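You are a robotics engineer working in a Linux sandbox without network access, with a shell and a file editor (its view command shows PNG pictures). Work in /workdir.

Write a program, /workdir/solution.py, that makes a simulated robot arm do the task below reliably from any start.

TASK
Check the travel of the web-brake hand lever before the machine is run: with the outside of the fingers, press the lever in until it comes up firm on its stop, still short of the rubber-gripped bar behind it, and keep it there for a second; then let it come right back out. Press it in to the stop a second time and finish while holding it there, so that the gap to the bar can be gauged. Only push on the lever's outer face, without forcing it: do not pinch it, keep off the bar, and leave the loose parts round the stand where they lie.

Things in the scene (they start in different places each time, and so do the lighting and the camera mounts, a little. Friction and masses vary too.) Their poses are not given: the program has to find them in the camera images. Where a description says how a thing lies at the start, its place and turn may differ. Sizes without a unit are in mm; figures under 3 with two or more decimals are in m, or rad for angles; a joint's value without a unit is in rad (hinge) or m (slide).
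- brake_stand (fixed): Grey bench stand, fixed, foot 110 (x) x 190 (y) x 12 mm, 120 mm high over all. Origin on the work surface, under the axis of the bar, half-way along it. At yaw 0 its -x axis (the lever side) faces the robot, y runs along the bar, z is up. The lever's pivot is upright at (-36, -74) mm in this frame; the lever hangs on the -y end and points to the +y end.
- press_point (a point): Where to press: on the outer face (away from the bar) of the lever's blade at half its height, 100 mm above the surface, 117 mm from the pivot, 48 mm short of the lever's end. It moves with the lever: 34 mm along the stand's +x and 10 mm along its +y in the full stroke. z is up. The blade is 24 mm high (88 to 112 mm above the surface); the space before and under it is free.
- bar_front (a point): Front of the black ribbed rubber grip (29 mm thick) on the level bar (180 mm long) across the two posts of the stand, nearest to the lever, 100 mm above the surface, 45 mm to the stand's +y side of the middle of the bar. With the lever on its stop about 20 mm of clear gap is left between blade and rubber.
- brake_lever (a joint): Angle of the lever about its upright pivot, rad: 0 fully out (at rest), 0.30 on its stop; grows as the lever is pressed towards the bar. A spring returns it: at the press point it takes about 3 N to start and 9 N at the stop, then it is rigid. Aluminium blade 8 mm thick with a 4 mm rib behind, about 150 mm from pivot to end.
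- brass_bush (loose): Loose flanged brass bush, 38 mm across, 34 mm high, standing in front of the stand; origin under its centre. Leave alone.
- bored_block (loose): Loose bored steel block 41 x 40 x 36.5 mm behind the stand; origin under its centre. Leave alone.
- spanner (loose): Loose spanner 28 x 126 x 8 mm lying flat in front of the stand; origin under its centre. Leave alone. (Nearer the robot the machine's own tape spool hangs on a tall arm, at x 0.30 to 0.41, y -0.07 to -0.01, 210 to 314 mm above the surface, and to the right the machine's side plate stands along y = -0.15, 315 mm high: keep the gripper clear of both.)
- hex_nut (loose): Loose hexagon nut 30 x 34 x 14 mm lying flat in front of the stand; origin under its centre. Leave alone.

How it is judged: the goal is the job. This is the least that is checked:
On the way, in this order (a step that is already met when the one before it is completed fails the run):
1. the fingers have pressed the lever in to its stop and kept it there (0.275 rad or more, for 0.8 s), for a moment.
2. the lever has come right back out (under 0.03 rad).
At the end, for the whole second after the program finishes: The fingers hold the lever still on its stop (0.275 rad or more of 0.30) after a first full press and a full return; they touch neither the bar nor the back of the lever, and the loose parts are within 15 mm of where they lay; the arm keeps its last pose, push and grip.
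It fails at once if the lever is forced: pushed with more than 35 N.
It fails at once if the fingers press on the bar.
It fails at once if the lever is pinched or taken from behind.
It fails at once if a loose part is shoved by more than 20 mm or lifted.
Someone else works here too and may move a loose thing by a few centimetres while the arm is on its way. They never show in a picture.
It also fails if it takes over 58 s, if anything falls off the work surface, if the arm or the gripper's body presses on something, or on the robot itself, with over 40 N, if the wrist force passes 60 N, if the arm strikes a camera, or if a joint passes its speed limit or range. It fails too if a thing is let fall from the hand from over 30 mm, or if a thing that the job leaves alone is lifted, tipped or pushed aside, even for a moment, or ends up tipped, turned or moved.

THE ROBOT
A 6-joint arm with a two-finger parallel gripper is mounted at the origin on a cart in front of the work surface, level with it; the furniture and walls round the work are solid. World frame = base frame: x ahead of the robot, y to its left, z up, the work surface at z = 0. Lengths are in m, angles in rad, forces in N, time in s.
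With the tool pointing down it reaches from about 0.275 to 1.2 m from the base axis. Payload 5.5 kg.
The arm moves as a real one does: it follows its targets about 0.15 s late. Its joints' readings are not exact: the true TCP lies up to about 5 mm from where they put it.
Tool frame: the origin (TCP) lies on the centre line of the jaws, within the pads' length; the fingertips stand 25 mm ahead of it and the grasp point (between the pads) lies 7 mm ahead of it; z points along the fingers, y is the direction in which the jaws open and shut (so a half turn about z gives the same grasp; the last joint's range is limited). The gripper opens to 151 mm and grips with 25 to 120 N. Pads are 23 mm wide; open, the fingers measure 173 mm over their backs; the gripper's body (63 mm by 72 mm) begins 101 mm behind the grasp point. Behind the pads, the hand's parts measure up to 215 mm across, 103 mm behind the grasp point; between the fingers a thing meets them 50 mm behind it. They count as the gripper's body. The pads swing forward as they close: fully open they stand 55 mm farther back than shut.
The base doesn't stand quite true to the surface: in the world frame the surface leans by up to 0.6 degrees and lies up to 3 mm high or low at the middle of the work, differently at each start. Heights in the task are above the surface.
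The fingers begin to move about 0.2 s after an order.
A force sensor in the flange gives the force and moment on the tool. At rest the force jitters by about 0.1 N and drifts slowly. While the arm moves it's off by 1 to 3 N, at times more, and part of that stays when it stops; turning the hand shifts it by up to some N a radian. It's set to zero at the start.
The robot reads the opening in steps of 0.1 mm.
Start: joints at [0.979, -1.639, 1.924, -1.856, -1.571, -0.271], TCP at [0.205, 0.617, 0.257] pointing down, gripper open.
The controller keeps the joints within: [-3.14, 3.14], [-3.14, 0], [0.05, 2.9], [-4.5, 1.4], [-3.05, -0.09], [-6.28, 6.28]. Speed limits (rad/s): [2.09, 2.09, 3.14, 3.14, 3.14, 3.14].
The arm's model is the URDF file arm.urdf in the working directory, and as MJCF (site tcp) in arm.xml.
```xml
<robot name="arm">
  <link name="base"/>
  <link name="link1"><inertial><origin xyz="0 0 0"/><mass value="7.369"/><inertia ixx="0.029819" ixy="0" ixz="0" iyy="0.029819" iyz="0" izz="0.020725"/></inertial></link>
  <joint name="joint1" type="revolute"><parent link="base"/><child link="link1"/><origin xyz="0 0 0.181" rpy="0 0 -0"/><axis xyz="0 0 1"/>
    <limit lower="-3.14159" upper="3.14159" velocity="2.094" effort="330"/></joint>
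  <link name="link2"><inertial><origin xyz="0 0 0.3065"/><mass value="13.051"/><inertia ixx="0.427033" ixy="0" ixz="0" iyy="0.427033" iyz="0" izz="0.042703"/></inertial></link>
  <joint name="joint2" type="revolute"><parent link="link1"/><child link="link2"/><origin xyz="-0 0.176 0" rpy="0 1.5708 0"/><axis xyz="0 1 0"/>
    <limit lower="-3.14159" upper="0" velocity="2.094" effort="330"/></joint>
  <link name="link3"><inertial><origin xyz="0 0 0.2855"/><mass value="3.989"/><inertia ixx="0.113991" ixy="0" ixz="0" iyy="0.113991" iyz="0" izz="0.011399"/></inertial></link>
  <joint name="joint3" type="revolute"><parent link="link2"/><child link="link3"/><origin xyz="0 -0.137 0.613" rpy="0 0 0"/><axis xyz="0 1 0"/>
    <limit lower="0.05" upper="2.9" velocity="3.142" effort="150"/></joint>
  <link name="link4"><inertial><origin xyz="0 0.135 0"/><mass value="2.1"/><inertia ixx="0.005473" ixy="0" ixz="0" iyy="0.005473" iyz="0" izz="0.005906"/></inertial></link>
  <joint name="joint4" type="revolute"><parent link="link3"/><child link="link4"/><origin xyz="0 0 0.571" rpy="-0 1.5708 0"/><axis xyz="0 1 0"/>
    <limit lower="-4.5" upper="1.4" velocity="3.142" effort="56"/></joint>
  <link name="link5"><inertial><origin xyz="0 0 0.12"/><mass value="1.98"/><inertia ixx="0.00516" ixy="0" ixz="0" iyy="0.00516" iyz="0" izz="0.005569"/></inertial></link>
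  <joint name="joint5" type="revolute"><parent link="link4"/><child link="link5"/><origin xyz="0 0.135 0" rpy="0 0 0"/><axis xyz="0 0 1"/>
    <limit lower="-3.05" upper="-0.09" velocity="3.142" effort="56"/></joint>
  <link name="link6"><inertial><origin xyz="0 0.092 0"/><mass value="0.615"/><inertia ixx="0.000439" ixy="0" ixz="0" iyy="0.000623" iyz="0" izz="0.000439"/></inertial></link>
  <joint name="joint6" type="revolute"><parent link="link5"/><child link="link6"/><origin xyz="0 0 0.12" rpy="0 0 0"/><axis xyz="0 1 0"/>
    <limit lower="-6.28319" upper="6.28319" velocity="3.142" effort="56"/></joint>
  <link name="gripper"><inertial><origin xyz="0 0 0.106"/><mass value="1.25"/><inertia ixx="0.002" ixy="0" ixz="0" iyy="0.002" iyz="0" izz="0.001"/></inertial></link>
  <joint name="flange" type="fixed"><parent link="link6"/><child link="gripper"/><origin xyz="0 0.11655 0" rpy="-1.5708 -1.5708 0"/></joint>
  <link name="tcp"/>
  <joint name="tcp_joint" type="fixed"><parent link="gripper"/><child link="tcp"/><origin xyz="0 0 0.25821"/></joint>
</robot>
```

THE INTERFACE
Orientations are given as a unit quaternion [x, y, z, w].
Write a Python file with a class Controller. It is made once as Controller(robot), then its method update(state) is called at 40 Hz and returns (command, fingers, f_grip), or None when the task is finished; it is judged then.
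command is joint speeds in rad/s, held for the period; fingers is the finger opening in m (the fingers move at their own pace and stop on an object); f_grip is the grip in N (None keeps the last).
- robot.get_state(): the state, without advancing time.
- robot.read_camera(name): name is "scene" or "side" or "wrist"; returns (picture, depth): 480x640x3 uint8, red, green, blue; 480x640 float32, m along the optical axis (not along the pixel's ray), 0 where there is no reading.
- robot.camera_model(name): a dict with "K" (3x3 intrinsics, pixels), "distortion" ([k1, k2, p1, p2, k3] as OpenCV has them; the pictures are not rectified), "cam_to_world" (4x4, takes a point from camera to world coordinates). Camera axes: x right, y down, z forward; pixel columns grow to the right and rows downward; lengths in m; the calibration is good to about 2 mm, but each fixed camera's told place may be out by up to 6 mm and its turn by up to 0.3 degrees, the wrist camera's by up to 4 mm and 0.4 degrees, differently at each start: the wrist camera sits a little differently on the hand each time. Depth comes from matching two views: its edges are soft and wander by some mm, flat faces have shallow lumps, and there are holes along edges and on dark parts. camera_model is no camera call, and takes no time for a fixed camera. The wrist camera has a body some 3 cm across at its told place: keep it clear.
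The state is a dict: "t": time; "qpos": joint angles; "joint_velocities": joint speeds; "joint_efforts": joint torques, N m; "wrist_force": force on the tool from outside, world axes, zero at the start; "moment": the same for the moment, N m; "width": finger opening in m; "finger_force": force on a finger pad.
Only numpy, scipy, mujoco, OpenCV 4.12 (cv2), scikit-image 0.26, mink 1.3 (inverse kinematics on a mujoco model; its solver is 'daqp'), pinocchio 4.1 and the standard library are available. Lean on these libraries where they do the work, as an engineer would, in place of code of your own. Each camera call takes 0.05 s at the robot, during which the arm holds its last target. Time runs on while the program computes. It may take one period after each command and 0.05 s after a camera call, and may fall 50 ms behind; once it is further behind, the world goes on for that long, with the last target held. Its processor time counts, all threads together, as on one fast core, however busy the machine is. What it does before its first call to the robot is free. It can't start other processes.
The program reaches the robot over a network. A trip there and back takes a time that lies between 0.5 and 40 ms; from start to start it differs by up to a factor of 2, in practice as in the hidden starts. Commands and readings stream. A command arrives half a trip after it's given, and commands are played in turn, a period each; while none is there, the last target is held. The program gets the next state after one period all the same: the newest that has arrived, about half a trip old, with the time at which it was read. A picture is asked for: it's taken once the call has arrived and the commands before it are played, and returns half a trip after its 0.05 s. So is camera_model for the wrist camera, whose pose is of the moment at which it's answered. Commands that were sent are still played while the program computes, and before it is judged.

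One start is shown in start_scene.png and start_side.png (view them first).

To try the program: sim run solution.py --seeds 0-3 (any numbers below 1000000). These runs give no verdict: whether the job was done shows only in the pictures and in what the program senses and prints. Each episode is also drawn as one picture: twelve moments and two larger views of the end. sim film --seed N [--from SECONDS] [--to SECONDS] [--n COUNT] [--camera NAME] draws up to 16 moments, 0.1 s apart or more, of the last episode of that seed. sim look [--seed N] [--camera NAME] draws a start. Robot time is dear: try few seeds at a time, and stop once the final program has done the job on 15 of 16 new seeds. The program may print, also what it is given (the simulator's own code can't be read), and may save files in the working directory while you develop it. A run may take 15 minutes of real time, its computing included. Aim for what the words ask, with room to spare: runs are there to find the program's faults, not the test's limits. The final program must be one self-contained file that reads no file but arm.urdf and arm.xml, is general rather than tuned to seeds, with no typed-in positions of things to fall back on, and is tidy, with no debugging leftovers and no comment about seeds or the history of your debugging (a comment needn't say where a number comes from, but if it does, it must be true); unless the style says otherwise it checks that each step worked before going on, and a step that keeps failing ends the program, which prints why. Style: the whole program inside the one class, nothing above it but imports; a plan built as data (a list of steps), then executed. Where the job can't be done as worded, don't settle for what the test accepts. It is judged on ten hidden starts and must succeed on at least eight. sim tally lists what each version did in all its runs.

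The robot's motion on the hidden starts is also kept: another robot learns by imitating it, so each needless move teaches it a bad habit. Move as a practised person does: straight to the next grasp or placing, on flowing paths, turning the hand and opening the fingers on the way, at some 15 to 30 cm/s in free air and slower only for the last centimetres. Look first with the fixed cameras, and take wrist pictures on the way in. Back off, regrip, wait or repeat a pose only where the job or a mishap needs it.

View /workdir/start_scene.png

View /workdir/start_side.png

```bash
cd /workdir; ls -la; cat arm.xml; sim --help; sim run --help; sim look --help; sim film --help; nproc
```

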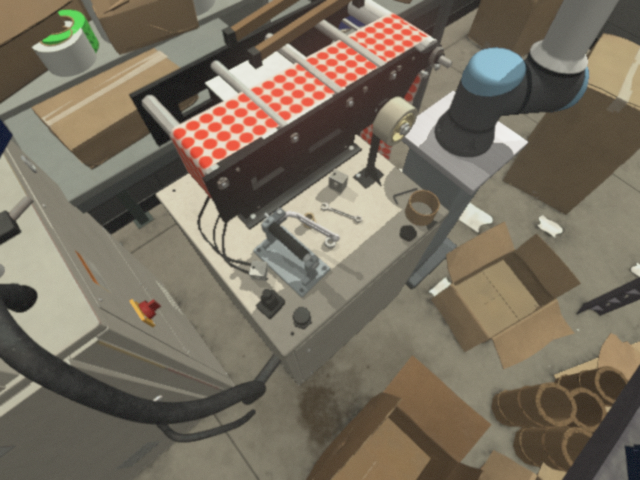

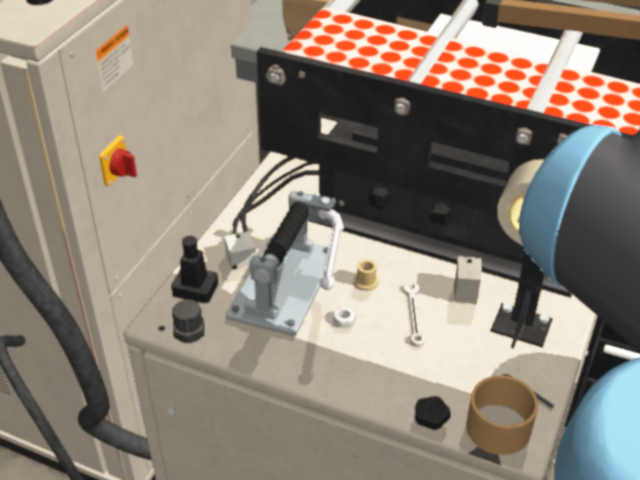

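```text
total 820
drwxr-xr-x  3 agent agent   4096 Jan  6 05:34 .
drwxr-xr-x 23 root  root    4096 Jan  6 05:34 ..
-rw-r--r--  1 agent agent   2863 Jan  1  1970 arm.urdf
-rw-r--r--  1 agent agent   1917 Jan  1  1970 arm.xml
drwxr-xr-x  2 agent agent   4096 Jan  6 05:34 pics
-rw-r--r--  1 agent agent 468113 Jan  1  1970 start_scene.png
-rw-r--r--  1 agent agent 347484 Jan  1  1970 start_side.png
<mujoco model="arm">
  <compiler angle="radian" eulerseq="XYZ"/>
  <worldbody>
    <body name="link1" pos="0 0 0.181" euler="0 0 -0">
      <joint name="joint1" axis="0 0 1" range="-3.14159 3.14159" armature="7.42"/>
      <inertial pos="0 0 0" mass="7.369" fullinertia="0.029819 0.029819 0.020725 0 0 0"/>
      <body name="link2" pos="-0 0.176 0" euler="0 1.5708 0">
        <joint name="joint2" axis="0 1 0" range="-3.14159 0" armature="7.43"/>
        <inertial pos="0 0 0.3065" mass="13.051" fullinertia="0.427033 0.427033 0.042703 0 0 0"/>
        <body name="link3" pos="0 -0.137 0.613" euler="0 0 0">
          <joint name="joint3" axis="0 1 0" range="0.05 2.9" armature="2.79"/>
          <inertial pos="0 0 0.2855" mass="3.989" fullinertia="0.113991 0.113991 0.011399 0 0 0"/>
          <body name="link4" pos="0 0 0.571" euler="-0 1.5708 0">
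            <joint name="joint4" axis="0 1 0" range="-4.5 1.4" armature="0.85"/>
            <inertial pos="0 0.135 0" mass="2.1" fullinertia="0.005473 0.005473 0.005906 0 0 0"/>
            <body name="link5" pos="0 0.135 0" euler="0 0 0">
              <joint name="joint5" axis="0 0 1" range="-3.05 -0.09" armature="0.842"/>
              <inertial pos="0 0 0.12" mass="1.98" fullinertia="0.00516 0.00516 0.005569 0 0 0"/>
              <body name="link6" pos="0 0 0.12" euler="0 0 0">
                <joint name="joint6" axis="0 1 0" range="-6.28319 6.28319" armature="0.833"/>
                <inertial pos="0 0.092 0" mass="0.615" fullinertia="0.000439 0.000623 0.000439 0 0 0"/>
                <body name="gripper" pos="0 0.11655 0" euler="-1.5708 -1.5708 0">
                  <inertial pos="0 0 0.106" mass="1.25" diaginertia="0.002 0.002 0.001"/>
                  <site name="tcp" pos="0 0 0.25821"/>
                </body>
              </body>
            </body>
          </body>
        </body>
      </body>
    </body>
  </worldbody>
</mujoco>usage: sim [-h] {run,look,film,tally} ...

positional arguments:
  {run,look,film,tally}

options:
  -h, --help            show this help message and exit
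usage: sim run [-h] [--seeds SEEDS] [--film] program

positional arguments:
  program

options:
  -h, --help     show this help message and exit
  --seeds SEEDS
  --film
usage: sim look [-h] [--seed SEED] [--camera CAMERA]

options:
  -h, --help       show this help message and exit
  --seed SEED
  --camera CAMERA
usage: sim film [-h] [--seed SEED] [--from START] [--to STOP] [--n N]
                [--camera CAMERA]

options:
  -h, --help       show this help message and exit
  --seed SEED
  --from START
  --to STOP
  --n N
  --camera CAMERA
4
```

```bash
cd /workdir; mkdir -p data; cat > cap.py <<'E'
import numpy as np, pickle, time, os
class Controller:
    def __init__(s, robot):
        s.r=robot
    def update(s, st):
        d={'st':st}
        for n in ('scene','side','wrist'):
            d[n]=(*s.r.read_camera(n), s.r.camera_model(n))
        k=len(os.listdir('data'))
        pickle.dump(d,open(f'data/c{k}.pkl','wb'))
        print(k,st)
        if k==0:
            for n in ('scene','side','wrist'): print(d[n][2])
        return None
E
sim run cap.py --seeds 0; sim run cap.py --seeds 1; sim run cap.py --seeds 2;sim run cap.py --seeds 3; ls data pics; sim tally
```

```text
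seed 0: ran (1.61 s)
  peaks (forces smoothed over 0.04 s; joint_speed as a share of its limit): {'wrist_N': 0.02, 'joint_speed': 0.0}
  printed:
    0 {'t': 0.0, 'qpos': array([ 0.97899243, -1.63870391,  1.92421426, -1.85629724, -1.57079872,
           -0.2710197 ]), 'joint_velocities': array([ 0.00035331, -0.00019376, -0.00049009, -0.0001956 , -0.0001344 ,
           -0.00010771]), 'joint_efforts': array([ 1.89202550e-02, -4.09120051e+01, -4.70600898e+01, -4.50298198e+00,
           -3.70433655e-05,  2.24225937e-03]), 'wrist_force': array([0., 0., 0.]), 'moment': array([-6.00675811e-05, -8.45170056e-04,  5.11252156e-04]), 'finger_force': 0.0, 'width': 0.15082199999999998}
    {'K': array([[366.07307251,   0.        , 321.84116332],
           [  0.        , 366.07307251, 232.27092877],
           [  0.        ,   0.        ,   1.        ]]), 'distortion': array([-0.02972481,  0.        ,  0.        ,  0.        ,  0.        ]), 'cam_to_world': array([[-0.68808459,  0.62522914, -0.36827724,  0.92679404],
           [ 0.72562216,  0.5904408 , -0.35334421,  0.29964829],
           [-0.00347519, -0.51036084, -0.85995334,  0.88664849],
           [ 0.        ,  0.        ,  0.        ,  1.        ]])}
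    {'K': array([[925.3283365 ,   0.        , 326.96616588],
           [  0.        , 925.3283365 , 257.14347644],
           [  0.        ,   0.        ,   1.        ]]), 'distortion': array([-0.08851966,  0.        ,  0.        ,  0.        ,  0.        ]), 'cam_to_world': array([[-0.93425451, -0.23395883,  0.26913154,  0.23936659],
           [-0.35640388,  0.63805237, -0.68254337,  0.8780016 ],
           [-0.01203297, -0.73358874, -0.67948713,  0.99068188],
           [ 0.        ,  0.        ,  0.        ,  1.        ]])}
    {'K': array([[473.4777282 ,   0.        , 313.69199569],
           [  0.        , 473.4777282 , 240.95939049],
           [  0.        ,   0.        ,   1.        ]]), 'distortion': array([0.04291477, 0.        , 0.        , 0.        , 0.        ]), 'cam_to_world': array([[ 9.48918085e-01, -2.98059486e-01, -1.03513335e-01,
             2.46052811e-01],
           [-3.15522451e-01, -8.96633224e-01, -3.10635550e-01,
             6.95933570e-01],
           [-2.25622457e-04,  3.27428473e-01, -9.44875941e-01,
             4.55116139e-01],
           [ 0.00000000e+00,  0.00000000e+00,  0.00000000e+00,
             1.00000000e+00]])}
1 run
seed 1: ran (1.61 s)
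  peaks (forces smoothed over 0.04 s; joint_speed as a share of its limit): {'wrist_N': 0.03, 'joint_speed': 0.0}
  printed:
    1 {'t': 0.0, 'qpos': array([ 0.97900165, -1.63869559,  1.92420159, -1.85630623, -1.57079607,
           -0.27099542]), 'joint_velocities': array([-3.33745575e-04, -4.58420834e-05, -5.41169484e-04,  2.42304979e-05,
            5.20385313e-04,  6.78851364e-04]), 'joint_efforts': array([-4.51660111e-01, -4.01213741e+01, -4.72090476e+01, -4.53232381e+00,
           -4.79609932e-03,  5.03418252e-03]), 'wrist_force': array([0., 0., 0.]), 'moment': array([0.009796  , 0.00653029, 0.00369124]), 'finger_force': 0.0, 'width': 0.15082199999999998}
1 run
seed 2: ran (1.61 s)
  peaks (forces smoothed over 0.04 s; joint_speed as a share of its limit): {'wrist_N': 0.04, 'joint_speed': 0.0}
  printed:
    2 {'t': 0.0, 'qpos': array([ 0.97901389, -1.63869521,  1.92420746, -1.85629798, -1.57080612,
           -0.27098814]), 'joint_velocities': array([ 2.82937060e-04, -3.77946578e-04,  5.97384544e-04, -2.17952950e-05,
            3.71441707e-04, -4.65179830e-04]), 'joint_efforts': array([ 1.27469635e-01, -4.11078010e+01, -4.70251592e+01, -4.49600847e+00,
            2.89258715e-03, -3.84012333e-03]), 'wrist_force': array([0., 0., 0.]), 'moment': array([-0.00015038,  0.00142315,  0.00107318]), 'finger_force': 0.0, 'width': 0.15082199999999998}
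1 run
seed 3: ran (1.61 s)
  peaks (forces smoothed over 0.04 s; joint_speed as a share of its limit): {'wrist_N': 0.03, 'joint_speed': 0.0}
  printed:
    3 {'t': 0.0, 'qpos': array([ 0.97900498, -1.63869691,  1.92419847, -1.85629915, -1.57078378,
           -0.27100015]), 'joint_velocities': array([-0.00035126,  0.0003051 , -0.00025012,  0.00034029, -0.00101284,
           -0.00029575]), 'joint_efforts': array([ 5.29951359e-01, -4.12120938e+01, -4.70064315e+01, -4.48613816e+00,
            3.38885528e-02, -7.78863542e-04]), 'wrist_force': array([0., 0., 0.]), 'moment': array([-0.00771185,  0.00120789,  0.00587894]), 'finger_force': 0.0, 'width': 0.15082199999999998}
1 run
data:
c0.pkl
c1.pkl
c2.pkl
c3.pkl

pics:
version 1, cap.py: 4 runs, on seeds 0-3; peak wrist force 0 N, highest fall 0 mm, largest shift of a thing to be left alone 0 mm
The program as it stands hasn't run.
```

```bash
cd /workdir; cat > viz.py <<'E'
import numpy as np, pickle, cv2, sys
def cloud(depth,m):
    v,u=np.mgrid[:480,:640]
    p=cv2.undistortPoints(np.stack([u,v],-1).reshape(-1,1,2).astype(np.float64),m['K'],m['distortion']).reshape(480,640,2)
    P=np.dstack([p*depth[...,None],depth]);T=m['cam_to_world']
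    return P@T[:3,:3].T+T[:3,3]
def top(P,img,ok,x0=.25,x1=.9,y0=-.25,y1=.35,s=1000):
    P=P[ok];c=img[ok];o=np.argsort(P[:,2]);P=P[o];c=c[o]
    k=(P[:,0]>x0)&(P[:,0]<x1)&(P[:,1]>y0)&(P[:,1]<y1)&(P[:,2]>-.02)&(P[:,2]<.35);P=P[k];c=c[k]
    A=np.zeros((int((y1-y0)*s),int((x1-x0)*s),3),np.uint8);B=A.copy()
    col=cv2.applyColorMap(np.clip(P[:,2]/.14*255,0,255).astype(np.uint8)[:,None],cv2.COLORMAP_JET)[:,0]
    for p,cc,d in zip(P,c,col):
        q=(int((p[0]-x0)*s),int((y1-p[1])*s))
        cv2.circle(A,q,1,[int(i) for i in cc[::-1]],-1);cv2.circle(B,q,1,[int(i) for i in d],-1)
    return np.vstack([A,B])
if __name__=='__main__':
    d=pickle.load(open('data/c0.pkl','rb'))
    cv2.imwrite('top.png',np.hstack([top(cloud(d[n][1],d[n][2]),d[n][0],d[n][1]>0) for n in('scene','side')]))
    L=[]
    for k in range(4):
        d=pickle.load(open(f'data/c{k}.pkl','rb'))
        L.append(cv2.resize(d['side'][0][130:400,150:480,::-1],None,fx=2.4,fy=2.4,interpolation=cv2.INTER_CUBIC))
    cv2.imwrite('side.png',np.vstack([np.hstack(L[:2]),np.hstack(L[2:])]))
    cv2.imwrite('w.png',d['wrist'][0][...,::-1])
E
python3 viz.py
```

View /workdir/top.png

View /workdir/side.png

View /workdir/w.png

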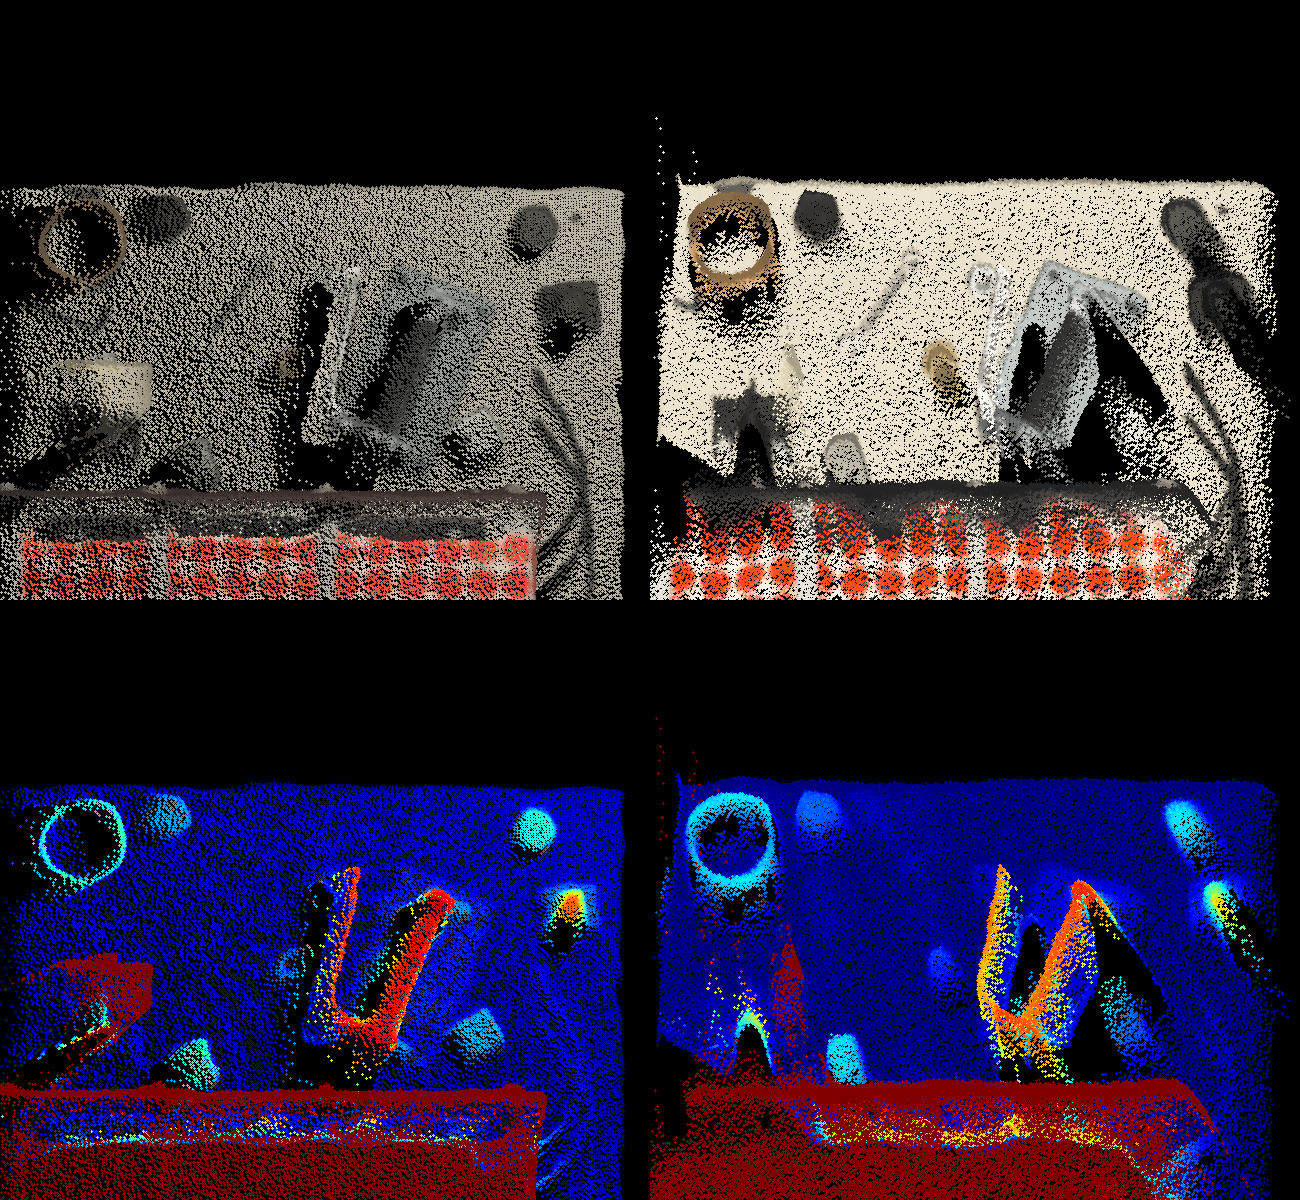

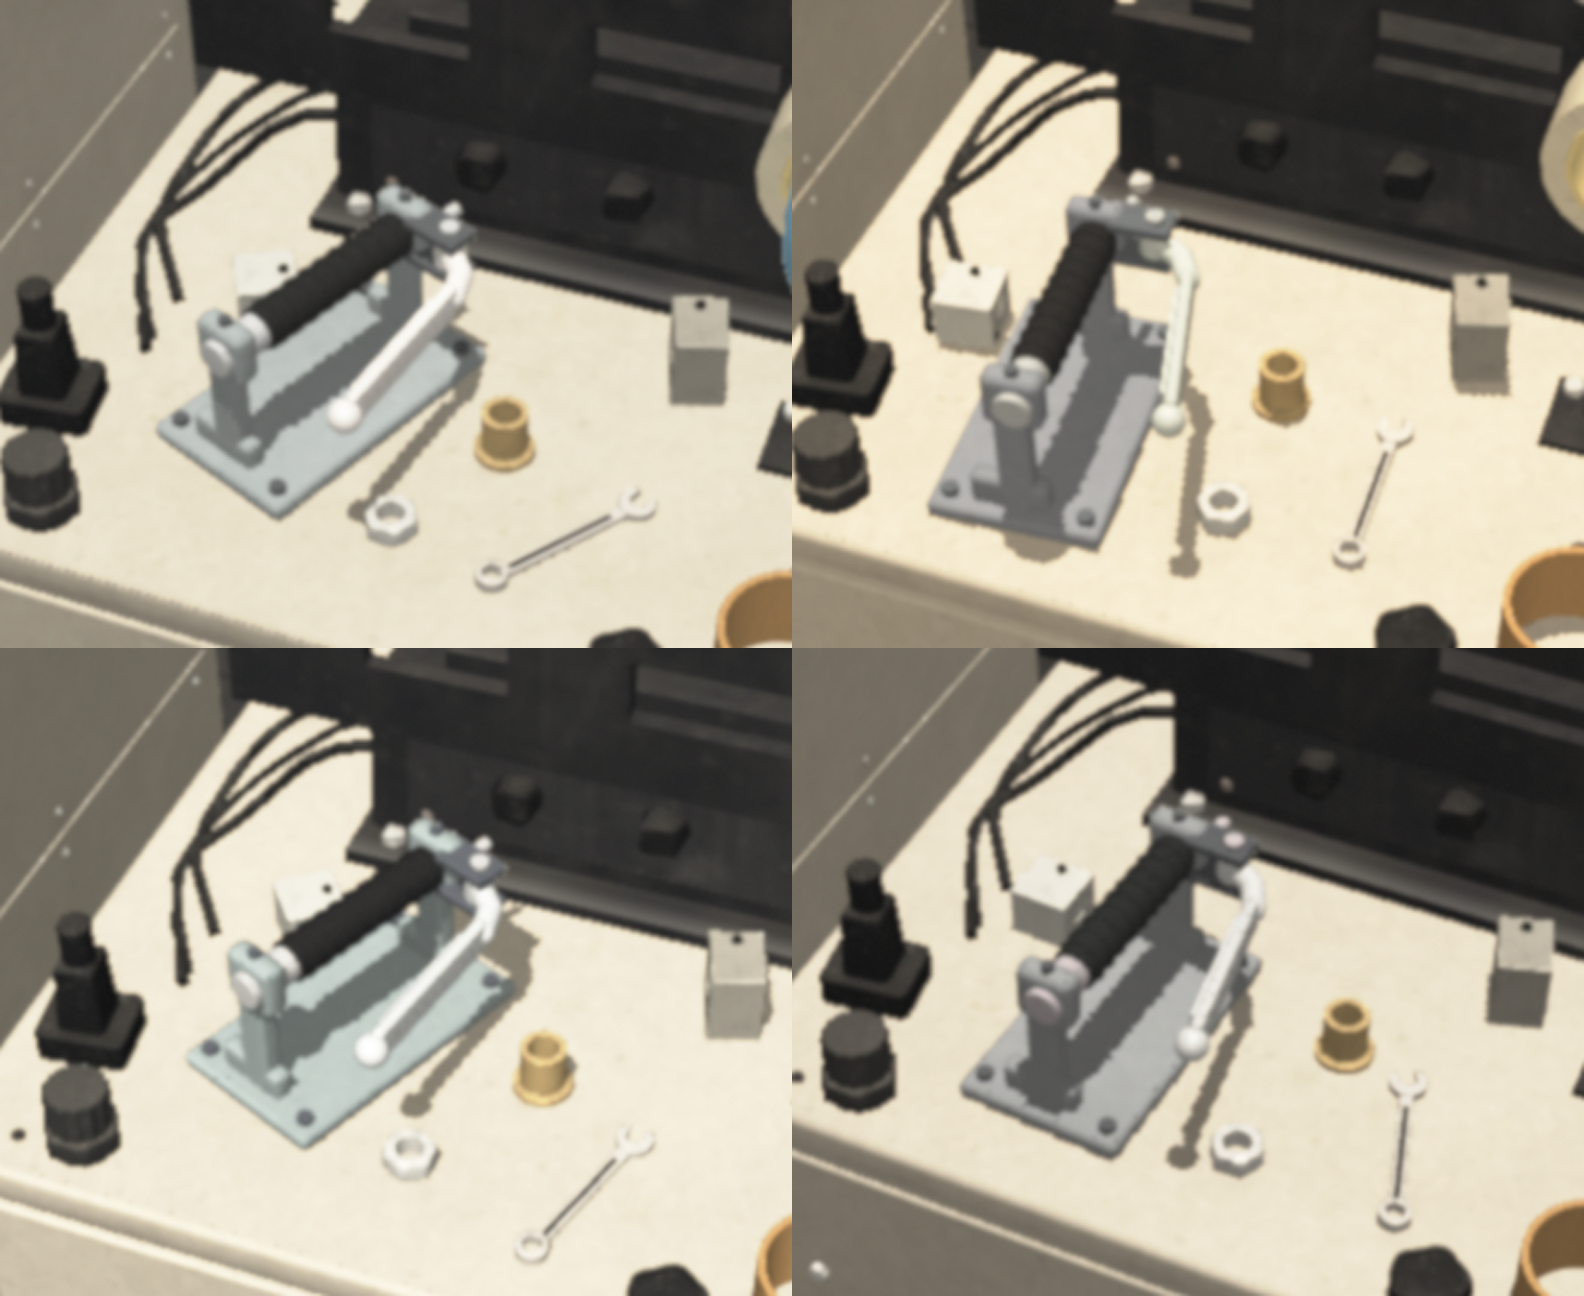

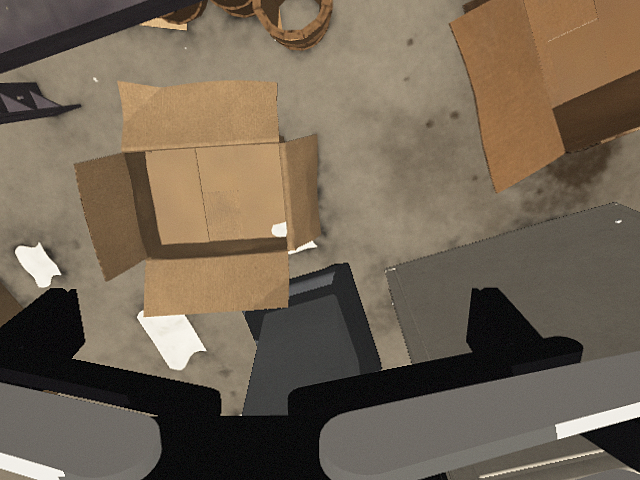

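```bash
cd /workdir; cat > explore.py <<'E'
import numpy as np, pickle, mujoco
from scipy.spatial.transform import Rotation as Ro
class Controller:
    def __init__(s, robot):
        s.r=robot; s.m=mujoco.MjModel.from_xml_path('arm.xml'); s.d=mujoco.MjData(s.m); s.g=None; s.log=[]; s.pics=[]
    def fk(s,q):
        s.d.qpos[:]=q; mujoco.mj_kinematics(s.m,s.d); mujoco.mj_comPos(s.m,s.d)
        J=np.zeros((6,6)); mujoco.mj_jacSite(s.m,s.d,J[:3],J[3:],0)
        return s.d.site_xpos[0].copy(), s.d.site_xmat[0].reshape(3,3).copy(), J
    def go(s,p1,T):
        p0,R,_=s.fk(s.q); n=int(T*40)
        for i in range(1,n+1):
            u=i/n; p=p0+(np.array(p1)-p0)*(10*u**3-15*u**4+6*u**5); q=s.q.copy()
            for _ in range(3):
                a,B,J=s.fk(q); q+=np.linalg.solve(J,np.r_[p-a,Ro.from_matrix(R@B.T).as_rotvec()])
            v=(q-s.q)*40; s.q=q; yield v
        for i in range(20): yield np.zeros(6)
    def run(s):
        print(s.fk(s.q)[:2])
        for p,T in (((.56,.12,.26),3),((.62,.04,.22),1.5),((.53,.04,.17),1.5),((.53,.10,.115),1.5)):
            yield from s.go(p,T)
            d={'st':s.st,'fk':s.fk(s.st['qpos'])[:2]}
            for n in ('wrist','side','scene'): d[n]=(*s.r.read_camera(n), s.r.camera_model(n))
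            s.pics.append(d)
        pickle.dump((s.pics,s.log),open('data/ex.pkl','wb'))
    def update(s, st):
        s.st=st
        if s.g is None: s.q=st['qpos'].copy(); s.g=s.run()
        v=next(s.g,None)
        s.log.append((st,s.q.copy()))
        return None if v is None else (v,0.0,40)
E
sim run explore.py --seeds 0; python3 - <<'E'
import pickle,cv2,numpy as np
p,l=pickle.load(open('data/ex.pkl','rb'))
L=[d['wrist'][0][...,::-1] for d in p]+[cv2.resize(p[k]['side'][0][60:300,200:520,::-1],None,fx=2,fy=2,interpolation=cv2.INTER_CUBIC) for k in(2,3)]
cv2.imwrite('w.png',np.vstack([np.hstack(L[i:i+2]) for i in(0,2,4)]))
for st,q in l[::12]: print(round(st['t'],3),st['wrist_force'].round(2),st['width'],round(st['finger_force'],1),(q-st['qpos']).round(4))
E
```

View /workdir/w.png

```text
seed 0: ran (12.06 s)
  peaks (forces smoothed over 0.04 s; joint_speed as a share of its limit): {'wrist_N': 0.77, 'joint_speed': 0.35}
  printed:
    (array([0.20497148, 0.6168428 , 0.25700273]), array([[ 3.15307363e-01,  9.48989603e-01, -3.88401758e-06],
           [ 9.48989603e-01, -3.15307363e-01, -1.64175118e-05],
           [-1.68047074e-05,  1.49067006e-06, -1.00000000e+00]]))
seed 0 drawn, picture: /workdir/pics/film_5_0.png
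1 run
0.0 [0. 0. 0.] 0.15082199999999998 0.0 [-0. -0.  0.  0. -0. -0.]
0.283 [-0.23 -0.49 -0.04] 0.14553 0.0 [-0.0088 -0.0059  0.0054  0.0005 -0.     -0.0088]
0.583 [-1.62  1.24 -1.02] 0.098343 0.0 [-0.0389 -0.0247  0.0218  0.0028 -0.     -0.0388]
0.883 [-1.46  0.46 -0.5 ] 0.047187 0.0 [-0.0813 -0.0436  0.0361  0.0074 -0.     -0.0811]
1.183 [-0.37  0.82 -0.28] 0.000588 0.0 [-0.1249 -0.0485  0.0366  0.0119 -0.     -0.1247]
1.483 [-0.33  0.75  0.11] -0.0 0.0 [-0.1515 -0.0312  0.0216  0.0099 -0.     -0.1514]
1.783 [-1.75  0.79 -0.11] -0.0 0.0 [-0.1435 -0.0005 -0.0002  0.0009  0.     -0.1434]
2.083 [-0.3  -0.07 -0.21] 0.0 0.0 [-0.1062  0.0214 -0.0155 -0.0059  0.     -0.1063]
2.383 [-0.45 -0.22 -0.87] 0.0 0.0 [-0.0614  0.0232 -0.0173 -0.0058  0.     -0.0616]
2.683 [-0.18 -0.31 -0.75] 0.0 0.0 [-0.024   0.0116 -0.009  -0.0026  0.     -0.0243]
2.983 [ 0.09  0.3  -0.1 ] 0.0 0.0 [-0.0028  0.0014 -0.0011 -0.0003  0.     -0.003 ]
3.283 [ 0.08  0.36 -0.38] -0.0 0.0 [-0.0001  0.     -0.     -0.     -0.     -0.0001]
3.9 [ 0.15  0.24 -0.5 ] 0.0 0.0 [-0.0007  0.0005  0.     -0.0005 -0.     -0.0007]
4.2 [-0.37  0.92  0.27] -0.0 0.0 [-0.0147  0.011  -0.0005 -0.0104 -0.     -0.0146]
4.5 [-0.42  0.42  0.07] -0.0 0.0 [-0.0295  0.0248 -0.0029 -0.0218 -0.     -0.0294]
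4.8 [-0.65  0.3  -0.57] 0.0 0.0 [-0.027   0.0264 -0.0054 -0.0211 -0.     -0.027 ]
5.1 [-0.83  0.07 -0.68] 0.0 0.0 [-0.0115  0.0124 -0.0032 -0.0093  0.     -0.0116]
5.4 [-0.32  0.63 -0.51] 0.0 0.0 [-0.0007  0.0008 -0.0002 -0.0007  0.     -0.0008]
5.7 [-0.5   0.44 -0.18] 0.0 0.0 [-0.  0.  0.  0.  0. -0.]
6.308 [-0.35  0.37 -0.24] -0.0 0.0 [-0.0009 -0.0033  0.0054 -0.002   0.     -0.0009]
6.608 [0.22 0.3  0.03] 0.0 0.0 [-0.0055 -0.0205  0.0327 -0.0121 -0.     -0.0055]
6.908 [-0.37  0.59  0.83] 0.0 0.0 [-0.0095 -0.0326  0.0504 -0.0177 -0.     -0.0095]
7.208 [-0.3   0.56 -0.37] 0.0 0.0 [-0.0083 -0.0263  0.039  -0.0128  0.     -0.0084]
7.508 [-0.22  0.89 -0.31] -0.0 0.0 [-0.0026 -0.0076  0.0111 -0.0035  0.     -0.0026]
7.808 [ 0.52  0.64 -0.49] -0.0 0.0 [-0.0001 -0.0002  0.0004 -0.0001  0.     -0.0001]
8.108 [ 0.73  0.6  -0.33] 0.0 0.0 [-0. -0.  0. -0.  0. -0.]
8.725 [0.59 0.29 0.14] 0.0 0.0 [ 0.0073  0.0035  0.0041 -0.0076  0.      0.0072]
9.025 [-0.71 -0.81  0.4 ] -0.0 0.0 [ 0.0235  0.0125  0.0124 -0.0247  0.      0.0234]
9.325 [0.16 0.33 0.07] 0.0 0.0 [ 0.0289  0.0176  0.0137 -0.0312  0.      0.0289]
9.625 [0.56 0.32 0.2 ] 0.0 0.0 [ 0.0178  0.0121  0.0075 -0.0196 -0.      0.0178]
9.925 [-0.01  0.03  0.43] -0.0 0.0 [ 0.0026  0.0018  0.001  -0.003  -0.      0.0027]
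10.225 [-0.37  0.02  0.46] -0.0 0.0 [ 0.0001  0.      0.     -0.0001  0.      0.    ]
```

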